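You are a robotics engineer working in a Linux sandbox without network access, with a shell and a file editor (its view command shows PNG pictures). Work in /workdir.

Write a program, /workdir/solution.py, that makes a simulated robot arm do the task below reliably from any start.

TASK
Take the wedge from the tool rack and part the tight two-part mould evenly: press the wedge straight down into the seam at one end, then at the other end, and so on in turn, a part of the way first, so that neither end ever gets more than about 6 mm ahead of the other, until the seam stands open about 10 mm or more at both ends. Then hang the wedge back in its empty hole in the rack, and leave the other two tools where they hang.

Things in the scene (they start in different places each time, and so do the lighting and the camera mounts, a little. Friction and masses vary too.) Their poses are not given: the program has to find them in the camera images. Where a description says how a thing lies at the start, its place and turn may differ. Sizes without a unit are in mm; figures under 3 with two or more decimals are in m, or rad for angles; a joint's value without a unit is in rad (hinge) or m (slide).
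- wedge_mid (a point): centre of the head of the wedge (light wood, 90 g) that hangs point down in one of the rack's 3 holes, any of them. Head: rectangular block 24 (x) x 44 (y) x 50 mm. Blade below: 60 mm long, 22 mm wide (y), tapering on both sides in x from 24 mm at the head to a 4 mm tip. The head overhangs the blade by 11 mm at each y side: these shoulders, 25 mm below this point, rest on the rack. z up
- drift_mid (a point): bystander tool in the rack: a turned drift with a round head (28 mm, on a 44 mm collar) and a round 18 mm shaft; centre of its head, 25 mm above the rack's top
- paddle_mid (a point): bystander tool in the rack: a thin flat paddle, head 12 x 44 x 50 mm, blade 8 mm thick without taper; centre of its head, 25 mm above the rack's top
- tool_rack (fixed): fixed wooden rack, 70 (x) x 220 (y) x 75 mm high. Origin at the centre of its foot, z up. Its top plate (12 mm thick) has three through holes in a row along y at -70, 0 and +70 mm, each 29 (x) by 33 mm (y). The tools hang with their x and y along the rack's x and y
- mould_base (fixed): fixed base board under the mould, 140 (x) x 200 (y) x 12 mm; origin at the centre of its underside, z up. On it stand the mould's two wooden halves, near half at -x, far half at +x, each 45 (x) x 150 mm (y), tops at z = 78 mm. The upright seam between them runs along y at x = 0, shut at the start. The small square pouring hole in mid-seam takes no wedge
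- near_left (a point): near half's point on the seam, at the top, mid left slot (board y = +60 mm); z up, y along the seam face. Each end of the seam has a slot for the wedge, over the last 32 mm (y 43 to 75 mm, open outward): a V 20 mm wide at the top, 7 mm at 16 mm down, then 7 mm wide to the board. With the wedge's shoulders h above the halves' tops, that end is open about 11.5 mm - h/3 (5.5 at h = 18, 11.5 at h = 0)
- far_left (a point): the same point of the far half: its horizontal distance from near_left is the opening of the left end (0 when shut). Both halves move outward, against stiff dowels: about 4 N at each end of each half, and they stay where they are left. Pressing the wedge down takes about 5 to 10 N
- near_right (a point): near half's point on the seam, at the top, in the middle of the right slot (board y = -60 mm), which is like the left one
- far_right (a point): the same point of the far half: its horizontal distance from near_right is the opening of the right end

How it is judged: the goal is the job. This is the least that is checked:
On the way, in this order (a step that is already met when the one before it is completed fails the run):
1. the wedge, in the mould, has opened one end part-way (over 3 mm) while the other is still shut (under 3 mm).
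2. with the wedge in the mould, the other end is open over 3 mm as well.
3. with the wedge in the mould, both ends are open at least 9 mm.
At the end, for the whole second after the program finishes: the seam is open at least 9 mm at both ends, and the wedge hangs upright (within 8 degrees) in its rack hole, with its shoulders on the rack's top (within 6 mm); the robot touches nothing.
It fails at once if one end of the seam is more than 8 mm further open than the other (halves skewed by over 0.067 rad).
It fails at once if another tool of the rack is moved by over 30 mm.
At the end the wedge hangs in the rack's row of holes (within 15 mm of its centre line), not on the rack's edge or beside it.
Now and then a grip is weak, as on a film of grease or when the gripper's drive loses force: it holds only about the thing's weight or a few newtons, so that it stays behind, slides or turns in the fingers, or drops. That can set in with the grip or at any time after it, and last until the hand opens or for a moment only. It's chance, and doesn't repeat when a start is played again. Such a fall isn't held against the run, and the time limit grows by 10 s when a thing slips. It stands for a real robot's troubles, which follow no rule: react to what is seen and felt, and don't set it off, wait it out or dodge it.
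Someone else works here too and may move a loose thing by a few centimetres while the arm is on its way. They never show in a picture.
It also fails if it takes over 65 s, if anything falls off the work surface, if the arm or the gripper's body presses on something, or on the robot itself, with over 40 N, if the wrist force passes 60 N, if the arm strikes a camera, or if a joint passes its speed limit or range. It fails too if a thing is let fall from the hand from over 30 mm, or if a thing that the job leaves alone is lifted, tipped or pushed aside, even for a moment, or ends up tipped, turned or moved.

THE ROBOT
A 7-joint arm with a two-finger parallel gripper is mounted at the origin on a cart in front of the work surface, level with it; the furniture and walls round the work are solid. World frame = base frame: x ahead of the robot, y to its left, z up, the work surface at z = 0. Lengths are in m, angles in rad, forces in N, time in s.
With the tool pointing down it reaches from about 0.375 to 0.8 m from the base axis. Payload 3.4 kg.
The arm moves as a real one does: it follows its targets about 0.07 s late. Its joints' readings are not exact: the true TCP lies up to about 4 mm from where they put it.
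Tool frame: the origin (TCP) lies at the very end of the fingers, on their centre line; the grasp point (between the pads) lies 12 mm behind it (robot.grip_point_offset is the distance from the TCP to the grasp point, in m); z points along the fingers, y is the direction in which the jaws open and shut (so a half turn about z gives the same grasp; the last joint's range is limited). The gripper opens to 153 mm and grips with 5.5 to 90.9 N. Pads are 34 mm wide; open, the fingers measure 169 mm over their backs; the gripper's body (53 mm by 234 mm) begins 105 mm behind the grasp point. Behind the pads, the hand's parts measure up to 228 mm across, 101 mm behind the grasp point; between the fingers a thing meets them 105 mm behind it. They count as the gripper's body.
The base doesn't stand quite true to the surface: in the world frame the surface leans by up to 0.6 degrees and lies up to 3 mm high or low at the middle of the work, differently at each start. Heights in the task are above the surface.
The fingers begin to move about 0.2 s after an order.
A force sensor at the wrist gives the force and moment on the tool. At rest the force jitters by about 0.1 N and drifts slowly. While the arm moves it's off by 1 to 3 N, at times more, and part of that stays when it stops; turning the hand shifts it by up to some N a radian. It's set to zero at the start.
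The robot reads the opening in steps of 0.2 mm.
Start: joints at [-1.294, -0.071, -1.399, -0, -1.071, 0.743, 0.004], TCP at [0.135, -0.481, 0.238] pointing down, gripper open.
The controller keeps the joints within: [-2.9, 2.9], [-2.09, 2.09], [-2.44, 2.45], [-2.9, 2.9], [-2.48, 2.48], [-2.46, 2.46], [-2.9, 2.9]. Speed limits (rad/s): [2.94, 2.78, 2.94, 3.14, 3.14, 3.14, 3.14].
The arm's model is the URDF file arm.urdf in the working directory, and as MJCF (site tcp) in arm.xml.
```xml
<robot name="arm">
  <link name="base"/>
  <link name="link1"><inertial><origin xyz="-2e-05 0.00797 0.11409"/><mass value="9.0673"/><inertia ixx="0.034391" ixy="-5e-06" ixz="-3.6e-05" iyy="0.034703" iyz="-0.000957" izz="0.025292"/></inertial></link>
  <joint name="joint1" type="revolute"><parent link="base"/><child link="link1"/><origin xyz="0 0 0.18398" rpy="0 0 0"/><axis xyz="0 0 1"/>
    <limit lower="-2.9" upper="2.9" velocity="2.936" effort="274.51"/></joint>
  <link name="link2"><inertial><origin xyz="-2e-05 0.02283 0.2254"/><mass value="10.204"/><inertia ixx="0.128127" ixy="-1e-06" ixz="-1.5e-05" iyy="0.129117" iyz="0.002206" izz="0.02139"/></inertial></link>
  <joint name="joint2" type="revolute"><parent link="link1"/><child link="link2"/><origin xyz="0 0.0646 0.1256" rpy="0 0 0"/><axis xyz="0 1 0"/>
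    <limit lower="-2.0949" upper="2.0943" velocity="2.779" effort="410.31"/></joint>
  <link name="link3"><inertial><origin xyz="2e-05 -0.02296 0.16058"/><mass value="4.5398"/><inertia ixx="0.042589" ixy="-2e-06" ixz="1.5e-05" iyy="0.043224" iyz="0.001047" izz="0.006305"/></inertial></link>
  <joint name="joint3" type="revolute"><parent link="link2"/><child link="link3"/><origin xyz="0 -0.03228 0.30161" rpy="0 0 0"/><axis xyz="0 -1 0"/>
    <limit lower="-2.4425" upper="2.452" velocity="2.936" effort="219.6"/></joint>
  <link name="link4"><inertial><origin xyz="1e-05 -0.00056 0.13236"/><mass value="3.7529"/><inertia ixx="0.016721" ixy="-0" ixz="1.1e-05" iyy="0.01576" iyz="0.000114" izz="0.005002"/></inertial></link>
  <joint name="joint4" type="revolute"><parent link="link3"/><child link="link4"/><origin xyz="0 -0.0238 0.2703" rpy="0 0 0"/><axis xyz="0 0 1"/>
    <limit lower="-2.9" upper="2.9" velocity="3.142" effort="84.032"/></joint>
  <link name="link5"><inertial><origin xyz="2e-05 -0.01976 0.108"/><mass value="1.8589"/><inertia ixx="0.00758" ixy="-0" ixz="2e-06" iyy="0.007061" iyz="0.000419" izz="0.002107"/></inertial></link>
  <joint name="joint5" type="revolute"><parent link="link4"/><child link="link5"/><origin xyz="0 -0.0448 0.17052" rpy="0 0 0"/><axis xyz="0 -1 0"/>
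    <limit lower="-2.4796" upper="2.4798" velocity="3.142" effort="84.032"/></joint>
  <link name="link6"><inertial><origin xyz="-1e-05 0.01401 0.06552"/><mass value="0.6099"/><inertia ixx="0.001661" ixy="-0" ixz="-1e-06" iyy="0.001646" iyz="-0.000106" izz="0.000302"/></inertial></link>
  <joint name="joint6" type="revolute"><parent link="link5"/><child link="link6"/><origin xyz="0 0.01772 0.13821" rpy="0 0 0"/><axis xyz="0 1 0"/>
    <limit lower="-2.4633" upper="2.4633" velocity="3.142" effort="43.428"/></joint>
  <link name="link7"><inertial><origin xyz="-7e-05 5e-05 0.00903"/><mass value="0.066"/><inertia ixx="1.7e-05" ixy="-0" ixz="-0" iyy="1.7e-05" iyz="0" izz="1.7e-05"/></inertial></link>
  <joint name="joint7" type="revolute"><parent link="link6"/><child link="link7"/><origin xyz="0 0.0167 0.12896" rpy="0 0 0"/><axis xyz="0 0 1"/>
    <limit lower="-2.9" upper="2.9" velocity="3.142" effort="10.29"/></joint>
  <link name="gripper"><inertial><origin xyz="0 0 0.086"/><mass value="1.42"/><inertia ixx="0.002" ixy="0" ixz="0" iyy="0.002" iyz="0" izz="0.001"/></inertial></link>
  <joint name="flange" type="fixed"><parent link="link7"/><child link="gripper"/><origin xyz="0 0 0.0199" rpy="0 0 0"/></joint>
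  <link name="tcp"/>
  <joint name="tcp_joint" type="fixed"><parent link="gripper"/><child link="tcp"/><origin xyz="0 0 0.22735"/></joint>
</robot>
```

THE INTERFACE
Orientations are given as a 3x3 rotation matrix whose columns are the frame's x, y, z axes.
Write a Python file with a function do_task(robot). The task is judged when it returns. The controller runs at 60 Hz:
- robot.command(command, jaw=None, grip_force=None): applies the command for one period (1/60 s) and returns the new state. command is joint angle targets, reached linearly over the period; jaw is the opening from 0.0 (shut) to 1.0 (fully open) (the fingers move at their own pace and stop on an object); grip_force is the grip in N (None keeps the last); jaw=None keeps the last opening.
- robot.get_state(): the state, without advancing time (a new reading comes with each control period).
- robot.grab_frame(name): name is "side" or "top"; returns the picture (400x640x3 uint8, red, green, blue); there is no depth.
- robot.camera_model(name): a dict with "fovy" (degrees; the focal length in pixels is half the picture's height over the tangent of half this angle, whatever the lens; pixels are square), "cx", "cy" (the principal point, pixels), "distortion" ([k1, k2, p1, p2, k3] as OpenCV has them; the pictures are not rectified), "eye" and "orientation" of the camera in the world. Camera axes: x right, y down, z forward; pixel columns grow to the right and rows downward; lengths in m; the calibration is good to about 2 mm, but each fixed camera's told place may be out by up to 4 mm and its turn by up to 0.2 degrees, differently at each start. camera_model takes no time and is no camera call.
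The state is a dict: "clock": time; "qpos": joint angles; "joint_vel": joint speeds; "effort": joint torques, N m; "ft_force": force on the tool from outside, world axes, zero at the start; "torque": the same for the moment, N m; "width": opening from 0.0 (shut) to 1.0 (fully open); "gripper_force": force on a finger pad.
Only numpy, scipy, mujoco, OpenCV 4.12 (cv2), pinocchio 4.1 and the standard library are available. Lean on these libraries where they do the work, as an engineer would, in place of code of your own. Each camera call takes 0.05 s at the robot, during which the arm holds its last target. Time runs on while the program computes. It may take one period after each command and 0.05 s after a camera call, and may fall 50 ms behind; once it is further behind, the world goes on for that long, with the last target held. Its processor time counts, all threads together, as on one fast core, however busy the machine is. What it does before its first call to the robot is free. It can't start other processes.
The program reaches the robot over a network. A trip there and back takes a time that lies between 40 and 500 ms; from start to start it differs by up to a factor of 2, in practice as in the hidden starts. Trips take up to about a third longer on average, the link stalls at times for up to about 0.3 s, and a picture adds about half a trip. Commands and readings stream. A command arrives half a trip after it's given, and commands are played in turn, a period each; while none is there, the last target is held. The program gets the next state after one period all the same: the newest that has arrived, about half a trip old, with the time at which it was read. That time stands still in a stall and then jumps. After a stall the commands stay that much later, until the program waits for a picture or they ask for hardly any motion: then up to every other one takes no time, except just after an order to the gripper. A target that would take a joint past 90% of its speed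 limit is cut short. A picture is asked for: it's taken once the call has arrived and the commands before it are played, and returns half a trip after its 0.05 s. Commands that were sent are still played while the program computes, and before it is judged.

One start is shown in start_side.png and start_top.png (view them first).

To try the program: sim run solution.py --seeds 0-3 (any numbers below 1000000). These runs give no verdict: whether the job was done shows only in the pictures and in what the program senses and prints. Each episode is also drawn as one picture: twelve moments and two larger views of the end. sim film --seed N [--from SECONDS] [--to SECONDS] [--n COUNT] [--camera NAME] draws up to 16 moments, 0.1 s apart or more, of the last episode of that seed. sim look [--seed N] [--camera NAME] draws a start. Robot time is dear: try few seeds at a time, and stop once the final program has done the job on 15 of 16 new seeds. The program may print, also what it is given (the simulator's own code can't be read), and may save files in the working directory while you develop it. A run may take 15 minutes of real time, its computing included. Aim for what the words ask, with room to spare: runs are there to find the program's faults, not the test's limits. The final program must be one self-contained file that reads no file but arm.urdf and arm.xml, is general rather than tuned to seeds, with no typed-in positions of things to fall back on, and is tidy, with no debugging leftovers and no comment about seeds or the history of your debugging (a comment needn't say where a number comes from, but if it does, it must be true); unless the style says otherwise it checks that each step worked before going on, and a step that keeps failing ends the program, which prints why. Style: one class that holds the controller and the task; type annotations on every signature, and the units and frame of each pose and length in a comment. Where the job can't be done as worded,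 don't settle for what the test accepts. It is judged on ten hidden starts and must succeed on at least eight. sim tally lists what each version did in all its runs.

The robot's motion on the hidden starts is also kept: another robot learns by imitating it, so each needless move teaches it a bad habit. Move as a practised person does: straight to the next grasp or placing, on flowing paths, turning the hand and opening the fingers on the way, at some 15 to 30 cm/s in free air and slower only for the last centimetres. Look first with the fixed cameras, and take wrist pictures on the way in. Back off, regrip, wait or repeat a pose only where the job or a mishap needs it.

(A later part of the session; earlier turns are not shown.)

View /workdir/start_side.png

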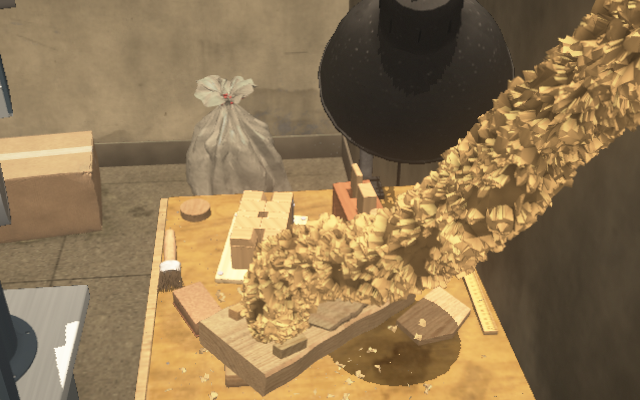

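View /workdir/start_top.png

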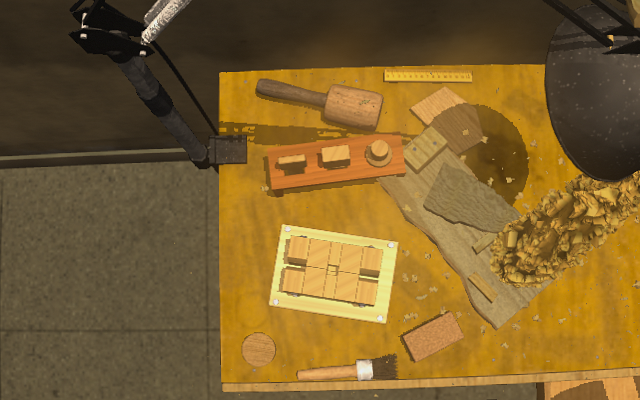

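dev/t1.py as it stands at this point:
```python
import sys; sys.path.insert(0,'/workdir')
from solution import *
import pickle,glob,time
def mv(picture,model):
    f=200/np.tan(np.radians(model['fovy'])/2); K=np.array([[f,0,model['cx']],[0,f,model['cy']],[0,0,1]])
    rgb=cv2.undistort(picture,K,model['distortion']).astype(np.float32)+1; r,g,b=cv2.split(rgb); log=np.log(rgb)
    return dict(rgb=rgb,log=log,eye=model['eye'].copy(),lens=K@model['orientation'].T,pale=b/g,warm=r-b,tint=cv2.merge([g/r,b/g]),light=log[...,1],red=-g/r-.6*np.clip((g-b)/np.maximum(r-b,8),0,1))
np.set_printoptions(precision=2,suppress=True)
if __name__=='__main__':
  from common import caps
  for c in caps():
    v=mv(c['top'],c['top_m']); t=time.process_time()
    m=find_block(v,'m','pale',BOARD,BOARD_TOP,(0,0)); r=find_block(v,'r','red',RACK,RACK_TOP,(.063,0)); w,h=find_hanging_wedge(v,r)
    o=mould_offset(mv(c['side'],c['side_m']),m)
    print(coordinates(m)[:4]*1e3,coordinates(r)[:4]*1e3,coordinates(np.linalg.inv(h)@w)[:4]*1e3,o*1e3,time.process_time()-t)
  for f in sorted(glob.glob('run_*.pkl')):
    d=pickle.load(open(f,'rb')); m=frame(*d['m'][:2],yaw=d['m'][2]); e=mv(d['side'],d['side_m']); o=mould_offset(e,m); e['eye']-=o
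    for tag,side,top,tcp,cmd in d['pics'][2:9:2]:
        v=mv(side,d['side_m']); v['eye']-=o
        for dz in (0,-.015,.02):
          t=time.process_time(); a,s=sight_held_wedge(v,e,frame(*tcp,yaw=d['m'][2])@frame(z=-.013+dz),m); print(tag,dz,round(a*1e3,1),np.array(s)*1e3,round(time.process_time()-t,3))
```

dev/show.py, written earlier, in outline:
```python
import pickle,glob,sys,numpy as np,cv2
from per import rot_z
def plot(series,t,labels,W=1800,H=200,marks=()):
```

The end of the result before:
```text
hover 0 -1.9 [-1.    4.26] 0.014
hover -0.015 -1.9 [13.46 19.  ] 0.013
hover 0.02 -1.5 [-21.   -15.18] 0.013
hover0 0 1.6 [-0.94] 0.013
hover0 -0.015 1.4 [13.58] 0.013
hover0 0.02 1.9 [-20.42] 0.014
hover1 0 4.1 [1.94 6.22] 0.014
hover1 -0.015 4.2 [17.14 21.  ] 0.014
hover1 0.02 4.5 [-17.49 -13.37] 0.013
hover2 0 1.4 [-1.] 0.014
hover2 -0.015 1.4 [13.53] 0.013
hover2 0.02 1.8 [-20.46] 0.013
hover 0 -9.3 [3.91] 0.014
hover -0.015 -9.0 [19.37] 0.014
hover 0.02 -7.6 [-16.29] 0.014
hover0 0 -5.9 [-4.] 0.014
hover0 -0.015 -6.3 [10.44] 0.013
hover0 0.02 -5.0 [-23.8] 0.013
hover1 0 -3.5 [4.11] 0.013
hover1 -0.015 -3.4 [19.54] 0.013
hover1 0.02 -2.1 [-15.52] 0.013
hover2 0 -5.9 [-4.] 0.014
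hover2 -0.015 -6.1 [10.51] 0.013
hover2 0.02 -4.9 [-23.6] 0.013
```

```bash
cd /workdir/dev; cat > t2.py <<'E'
from t1 import *
ims=[]
for f in sorted(glob.glob('run_*.pkl')):
    d=pickle.load(open(f,'rb')); m=frame(*d['m'][:2],yaw=d['m'][2]); e=mv(d['side'],d['side_m']); o=mould_offset(e,m); e['eye']-=o
    for tag,side,top,tcp,cmd in d['pics'][4:7:2]:
        v=mv(side,d['side_m']); v['eye']-=o; w=frame(*tcp,yaw=d['m'][2])@frame(z=-.013)
        a,s=sight_held_wedge(v,e,w,m); w=w@frame(x=a); print((tcp-cmd[:3])*1e3)
        c0=project(v,tcp).astype(int)-[15,38]; S=11
        for src in (v['rgb'][...,::-1],cv2.merge([v['votes']*127+127]*3)):
          im=cv2.resize(src[c0[1]:c0[1]+80,c0[0]:c0[0]+30].clip(0,255).astype(np.uint8),None,fx=S,fy=S,interpolation=0)
          for c in (HEAD_CORNERS,BLADE_CORNERS):
            cv2.polylines(im,[cv2.convexHull(((project(v,place(w,c))-c0+.5)*S).astype(np.int32))],True,(0,255,0))
          ims.append(im)
cv2.imwrite('m.png',cv2.resize(np.hstack(ims),None,fx=.72,fy=.72,interpolation=cv2.INTER_AREA))
E
python t2.py
```

View /workdir/dev/m.png

```text
[0.32 0.38 0.2 ]
[-1.   -0.52 -0.48]
[0.2  0.86 0.15]
[-0.71 -0.53 -0.18]
```

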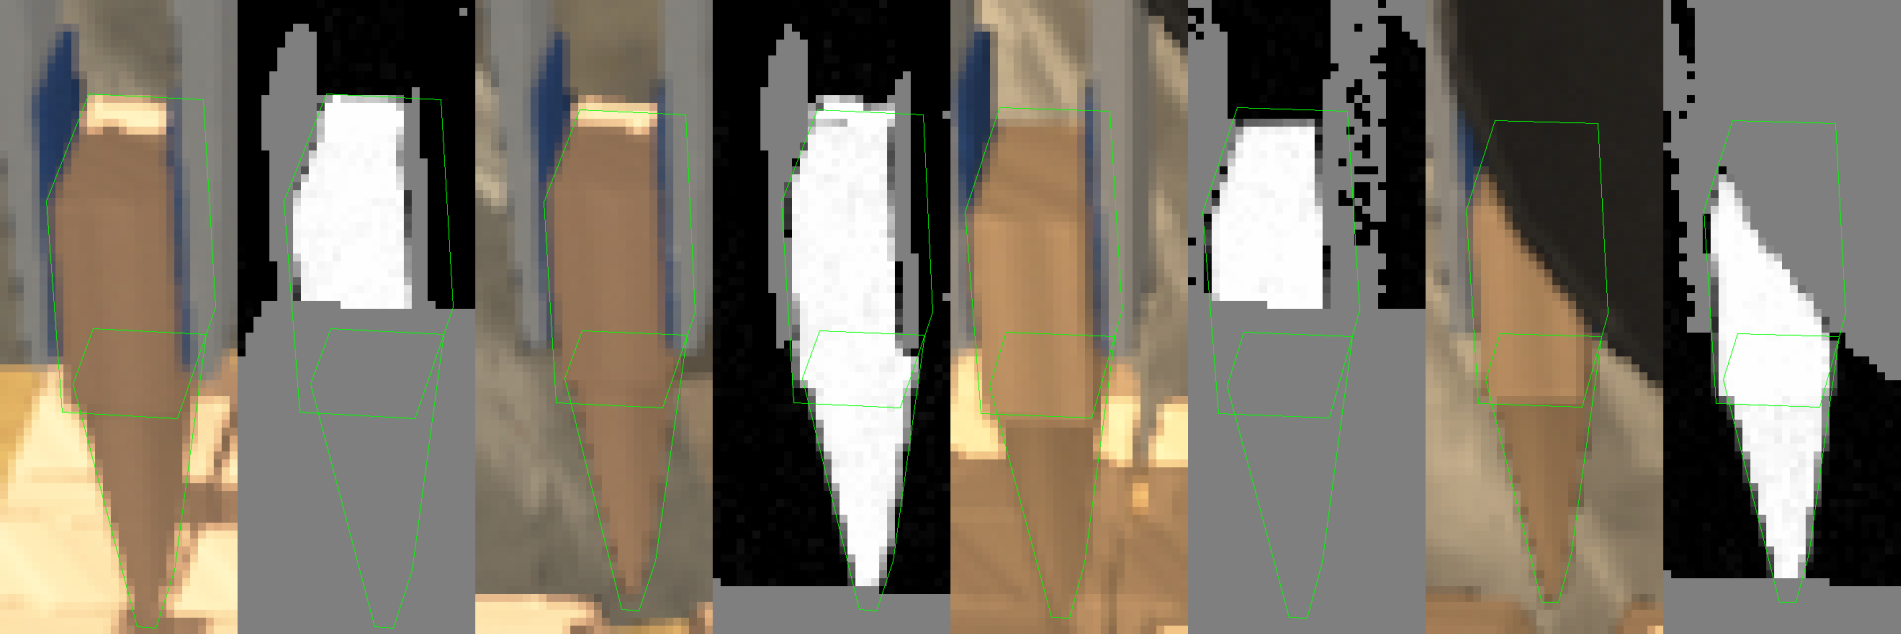

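```bash
cd /workdir; cat > dev/harness_tail.py <<'E'

import pickle as _p, time as _t
class _Tap:
    def __init__(s, r): s.r=r; s.log=[]; s.pics=[]; s.ctl=None; s.hook=None; s.shift={}
    def get_state(s): return s.r.get_state()
    def camera_model(s,n):
        m=dict(s.r.camera_model(n)); m['eye']=m['eye']+s.shift.get(n,0); return m
    def command(s,q,jaw=None,grip_force=None):
        if s.hook: jaw,grip_force=s.hook(s,jaw,grip_force)
        st=s.r.command(q,jaw,grip_force); s.log.append(dict(st,q=np.array(q),cmd=s.ctl.target.copy(),bias=s.ctl.bias.copy(),jaw=jaw)); return st
    def grab_frame(s,n):
        im=s.r.grab_frame(n); c=s.ctl
        s.pics.append(dict(name=n,im=im,st=s.r.get_state(),bias=c.bias.copy(),in_hand=c.in_hand)); return im
def setup(tap): pass
def do_task(robot):
    tap=_Tap(robot); c=MouldParter(tap); tap.ctl=c; setup(tap)
    try:
        try: c.run()
        except RuntimeError as e: print('Stopped',e)
        print('end',robot.get_state()['clock']); tap.hook=None
        c.in_hand=None; c.tare(); a=c.aim(); a[2,3]=.22
        c.glide([(a,.2),(frame(.30,.46,.25),.3)],limit=25); tap.grab_frame('top'); tap.grab_frame('side')
    finally:
        _p.dump(dict(log=tap.log,pics=tap.pics,mould=c.mould,rack=c.rack,hole=c.hole,off=c.side_offset,top_m=tap.camera_model('top'),side_m=tap.camera_model('side')),open('/workdir/dev/h_%d.pkl'%(_t.time()*1000),'wb'))
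        print('saved',int(_t.time()*1000))
E
cat > dev/show2.py <<'E'
import sys; sys.path.insert(0,'/workdir')
from show import plot
from t1 import *
import os
class Fake:
    def get_state(s): return dict(qpos=np.zeros(7))
os.chdir('/workdir'); CT=MouldParter(Fake()); os.chdir('dev')
def load(n): return [pickle.load(open(f,'rb')) for f in sorted(glob.glob('h_*.pkl'))[-n:]]
def curves(d,t0=0,t1=99,H=130):
    L=[l for l in d['log'] if t0<l['clock']<t1]; g=lambda k:np.array([l[k] for l in L]); R=d['mould'][:3,:3]
    tcp=np.array([CT.forward(q)[:3,3] for q in g('qpos')]); F=g('ft_force')@R; F-=np.median(F,0)
    return plot([F,g('torque')@R,tcp[:,2]*1e3,np.c_[g('width')*153,g('gripper_force')].clip(0,60)],g('clock'),['F','T','z','width, grip'],H=H)
def final(d):
    top=[p for p in d['pics'] if p['name']=='top'][-1]['im']; v=mv(top,d['top_m'])
    g=np.stack(np.meshgrid(np.arange(260,-80,-.5),np.arange(110,-110,-.5),[78],indexing='ij'),-1)[:,:,0]*MM
    im=sample(v,'rgb',place(d['mould'],g)).clip(0,255).astype(np.uint8)[...,::-1].copy()
    for x in (-50.5,50.5,-45,45):
      for y in (60,-60): cv2.line(im,(int((110-y-4)*2),int((260-x)*2)),(int((110-y+4)*2),int((260-x)*2)),(255,0,0) if abs(x)>50 else (0,150,0))
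    return im
if __name__=='__main__':
    D=load(int(sys.argv[1]))
    cv2.imwrite('m.png',np.vstack([curves(d,3) for d in D[:4]]))
    F=[final(d) for d in D]; F+=[F[0]*0]*(-len(F)%4)
    cv2.imwrite('z.png',np.vstack([np.hstack(F[i:i+4]) for i in range(0,len(F),4)]))
E
cat solution.py dev/harness_tail.py > dev/h.py; sim run dev/h.py --seeds 1-4; cd dev; python show2.py 4
```

View /workdir/dev/m.png

View /workdir/dev/z.png

```text
seed 1: ran (27.47 s, 0.19 s of it while the program computed)
  peaks (forces smoothed over 0.04 s; joint_speed as a share of its limit): {'wrist_N': 20.87, 'joint_speed': 0.38}
  printed:
    True [ 0.1  0.7  2.   0.1 -0.   0. ] [3.2 0.  0. ]
    sight -2.3 [-1.5] 7.725
    press -1 4.0: h 22.4 want 22.5 [ 0.7 -0.6  3.2 -0.1 -0.3 -0. ] [ 4.8 -0.3  0. ]
    sight 0.9 [2.9] 10.7583
    press 1 8.0: h 10.1 want 10.5 [0.1 0.4 3.6 0.  0.  0. ] [ 4.7 -0.3  0. ]
    sight 0.5 [-4.4] 14.2167
    press -1 11.0: h 2.3 want 1.5 [-2.4 -2.8 21.9 -0.4  0.5 -0. ] [ 4.8 -0.3  0. ]
    sight 0.8 [2.8] 17.7917
    press 1 11.0: h 2.9 want 1.5 [-2.   1.1 17.  -0.   0.6 -0.1] [ 4.7 -0.3  0. ]
    hang h 3.1 [-1.7  0.9  9.2 -0.   0.3 -0. ]
    end 23.9167
    saved 1799224150538
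seed 2: ran (28.96 s, 0.19 s of it while the program computed)
  peaks (forces smoothed over 0.04 s; joint_speed as a share of its limit): {'wrist_N': 9.42, 'joint_speed': 0.37}
  printed:
    True [-0.3  0.7  2.   0.1 -0.  -0. ] [-1. -0.  0.]
    sight 0.3 [0.8] 8.1917
    press -1 4.0: h 22.5 want 22.5 [-0.4 -0.3  3.7  0.  -0.1 -0. ] [-1.8  0.2  0. ]
    sight 0.4 [3.7 8. ] 11.2
    press 1 8.0: h 10.1 want 10.5 [-0.5  0.3  3.3  0.1  0.1 -0. ] [-2.2  0.2  0. ]
    sight -0.4 [2.] 14.625
    press -1 11.0: h 1.1 want 1.5 [ 0.3 -0.5  2.8 -0.1 -0.  -0. ] [-2.1  0.2  0. ]
    sight -0.0 [3.7 7.6] 18.2833
    press 1 11.0: h 2.5 want 1.5 [-0.5  0.4  2.8  0.1  0.  -0.1] [-2.1  0.2  0. ]
    hang h -1.8 [-2.7  0.2  7.8 -0.   0.4  0. ]
    end 25.275
    saved 1799224155329
seed 3: ran (28.0 s, 0.19 s of it while the program computed)
  peaks (forces smoothed over 0.04 s; joint_speed as a share of its limit): {'wrist_N': 10.26, 'joint_speed': 0.38}
  printed:
    True [-0.3  1.1  1.7  0.2  0.   0. ] [1.5 0.  0. ]
    sight -0.4 [1.] 7.9167
    press -1 4.0: h 22.3 want 22.5 [ 0.6 -0.2  3.4 -0.1 -0.2 -0. ] [-0.4  0.4  0. ]
    sight -0.8 [0.3 4.2] 10.9417
    press 1 8.0: h 10.2 want 10.5 [ 0.   0.8  3.6  0.2 -0.  -0. ] [-0.5  0.4  0. ]
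    sight -1.4 [1.] 14.4
    press -1 11.0: h 1.1 want 1.5 [ 0.  -0.1  4.1 -0.  -0.  -0. ] [-0.2  0.4  0. ]
    sight -0.7 [0. 4.] 17.9917
    press 1 11.0: h 1.3 want 1.5 [ 0.1  0.1  3.6  0.1 -0.  -0.1] [-0.5  0.4  0. ]
    hang h 0.2 [-2.1 -0.5  5.7 -0.1  0.2 -0. ]
    end 24.4083
    saved 1799224149493
seed 4: ran (28.36 s, 0.19 s of it while the program computed)
  peaks (forces smoothed over 0.04 s; joint_speed as a share of its limit): {'wrist_N': 9.19, 'joint_speed': 0.37}
  printed:
    True [ 2.6  0.4  1.2  0.2 -0.5  0. ] [1.7 0.  0. ]
    sight -4.2 [-1.5] 8.2083
    press -1 4.0: h 22.1 want 22.5 [ 0.3 -0.3  3.8 -0.  -0.1 -0.1] [6.  0.3 0. ]
    sight 0.7 [-0.5  3.8] 11.2417
    press 1 8.0: h 10.1 want 10.5 [-0.2  0.1  4.   0.   0.1 -0. ] [5.9 0.3 0. ]
    sight 0.8 [-2.] 14.675
    press -1 11.0: h 1.0 want 1.5 [ 1.7 -0.5  3.1  0.  -0.5 -0. ] [5.8 0.3 0. ]
    sight 0.4 [-0.7  3.6] 18.225
    press 1 11.0: h 1.3 want 1.5 [-0.3  0.6  3.1  0.   0.  -0. ] [5.8 0.3 0. ]
    hang h 0.2 [-1.3 -0.7  7.1 -0.1  0.3  0. ]
    end 24.8083
    saved 1799224150381
seed 1 drawn, picture: /workdir/pics/film_14_1.png
seed 2 drawn, picture: /workdir/pics/film_14_2.png
seed 3 drawn, picture: /workdir/pics/film_14_3.png
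seed 4 drawn, picture: /workdir/pics/film_14_4.png
4 run
```

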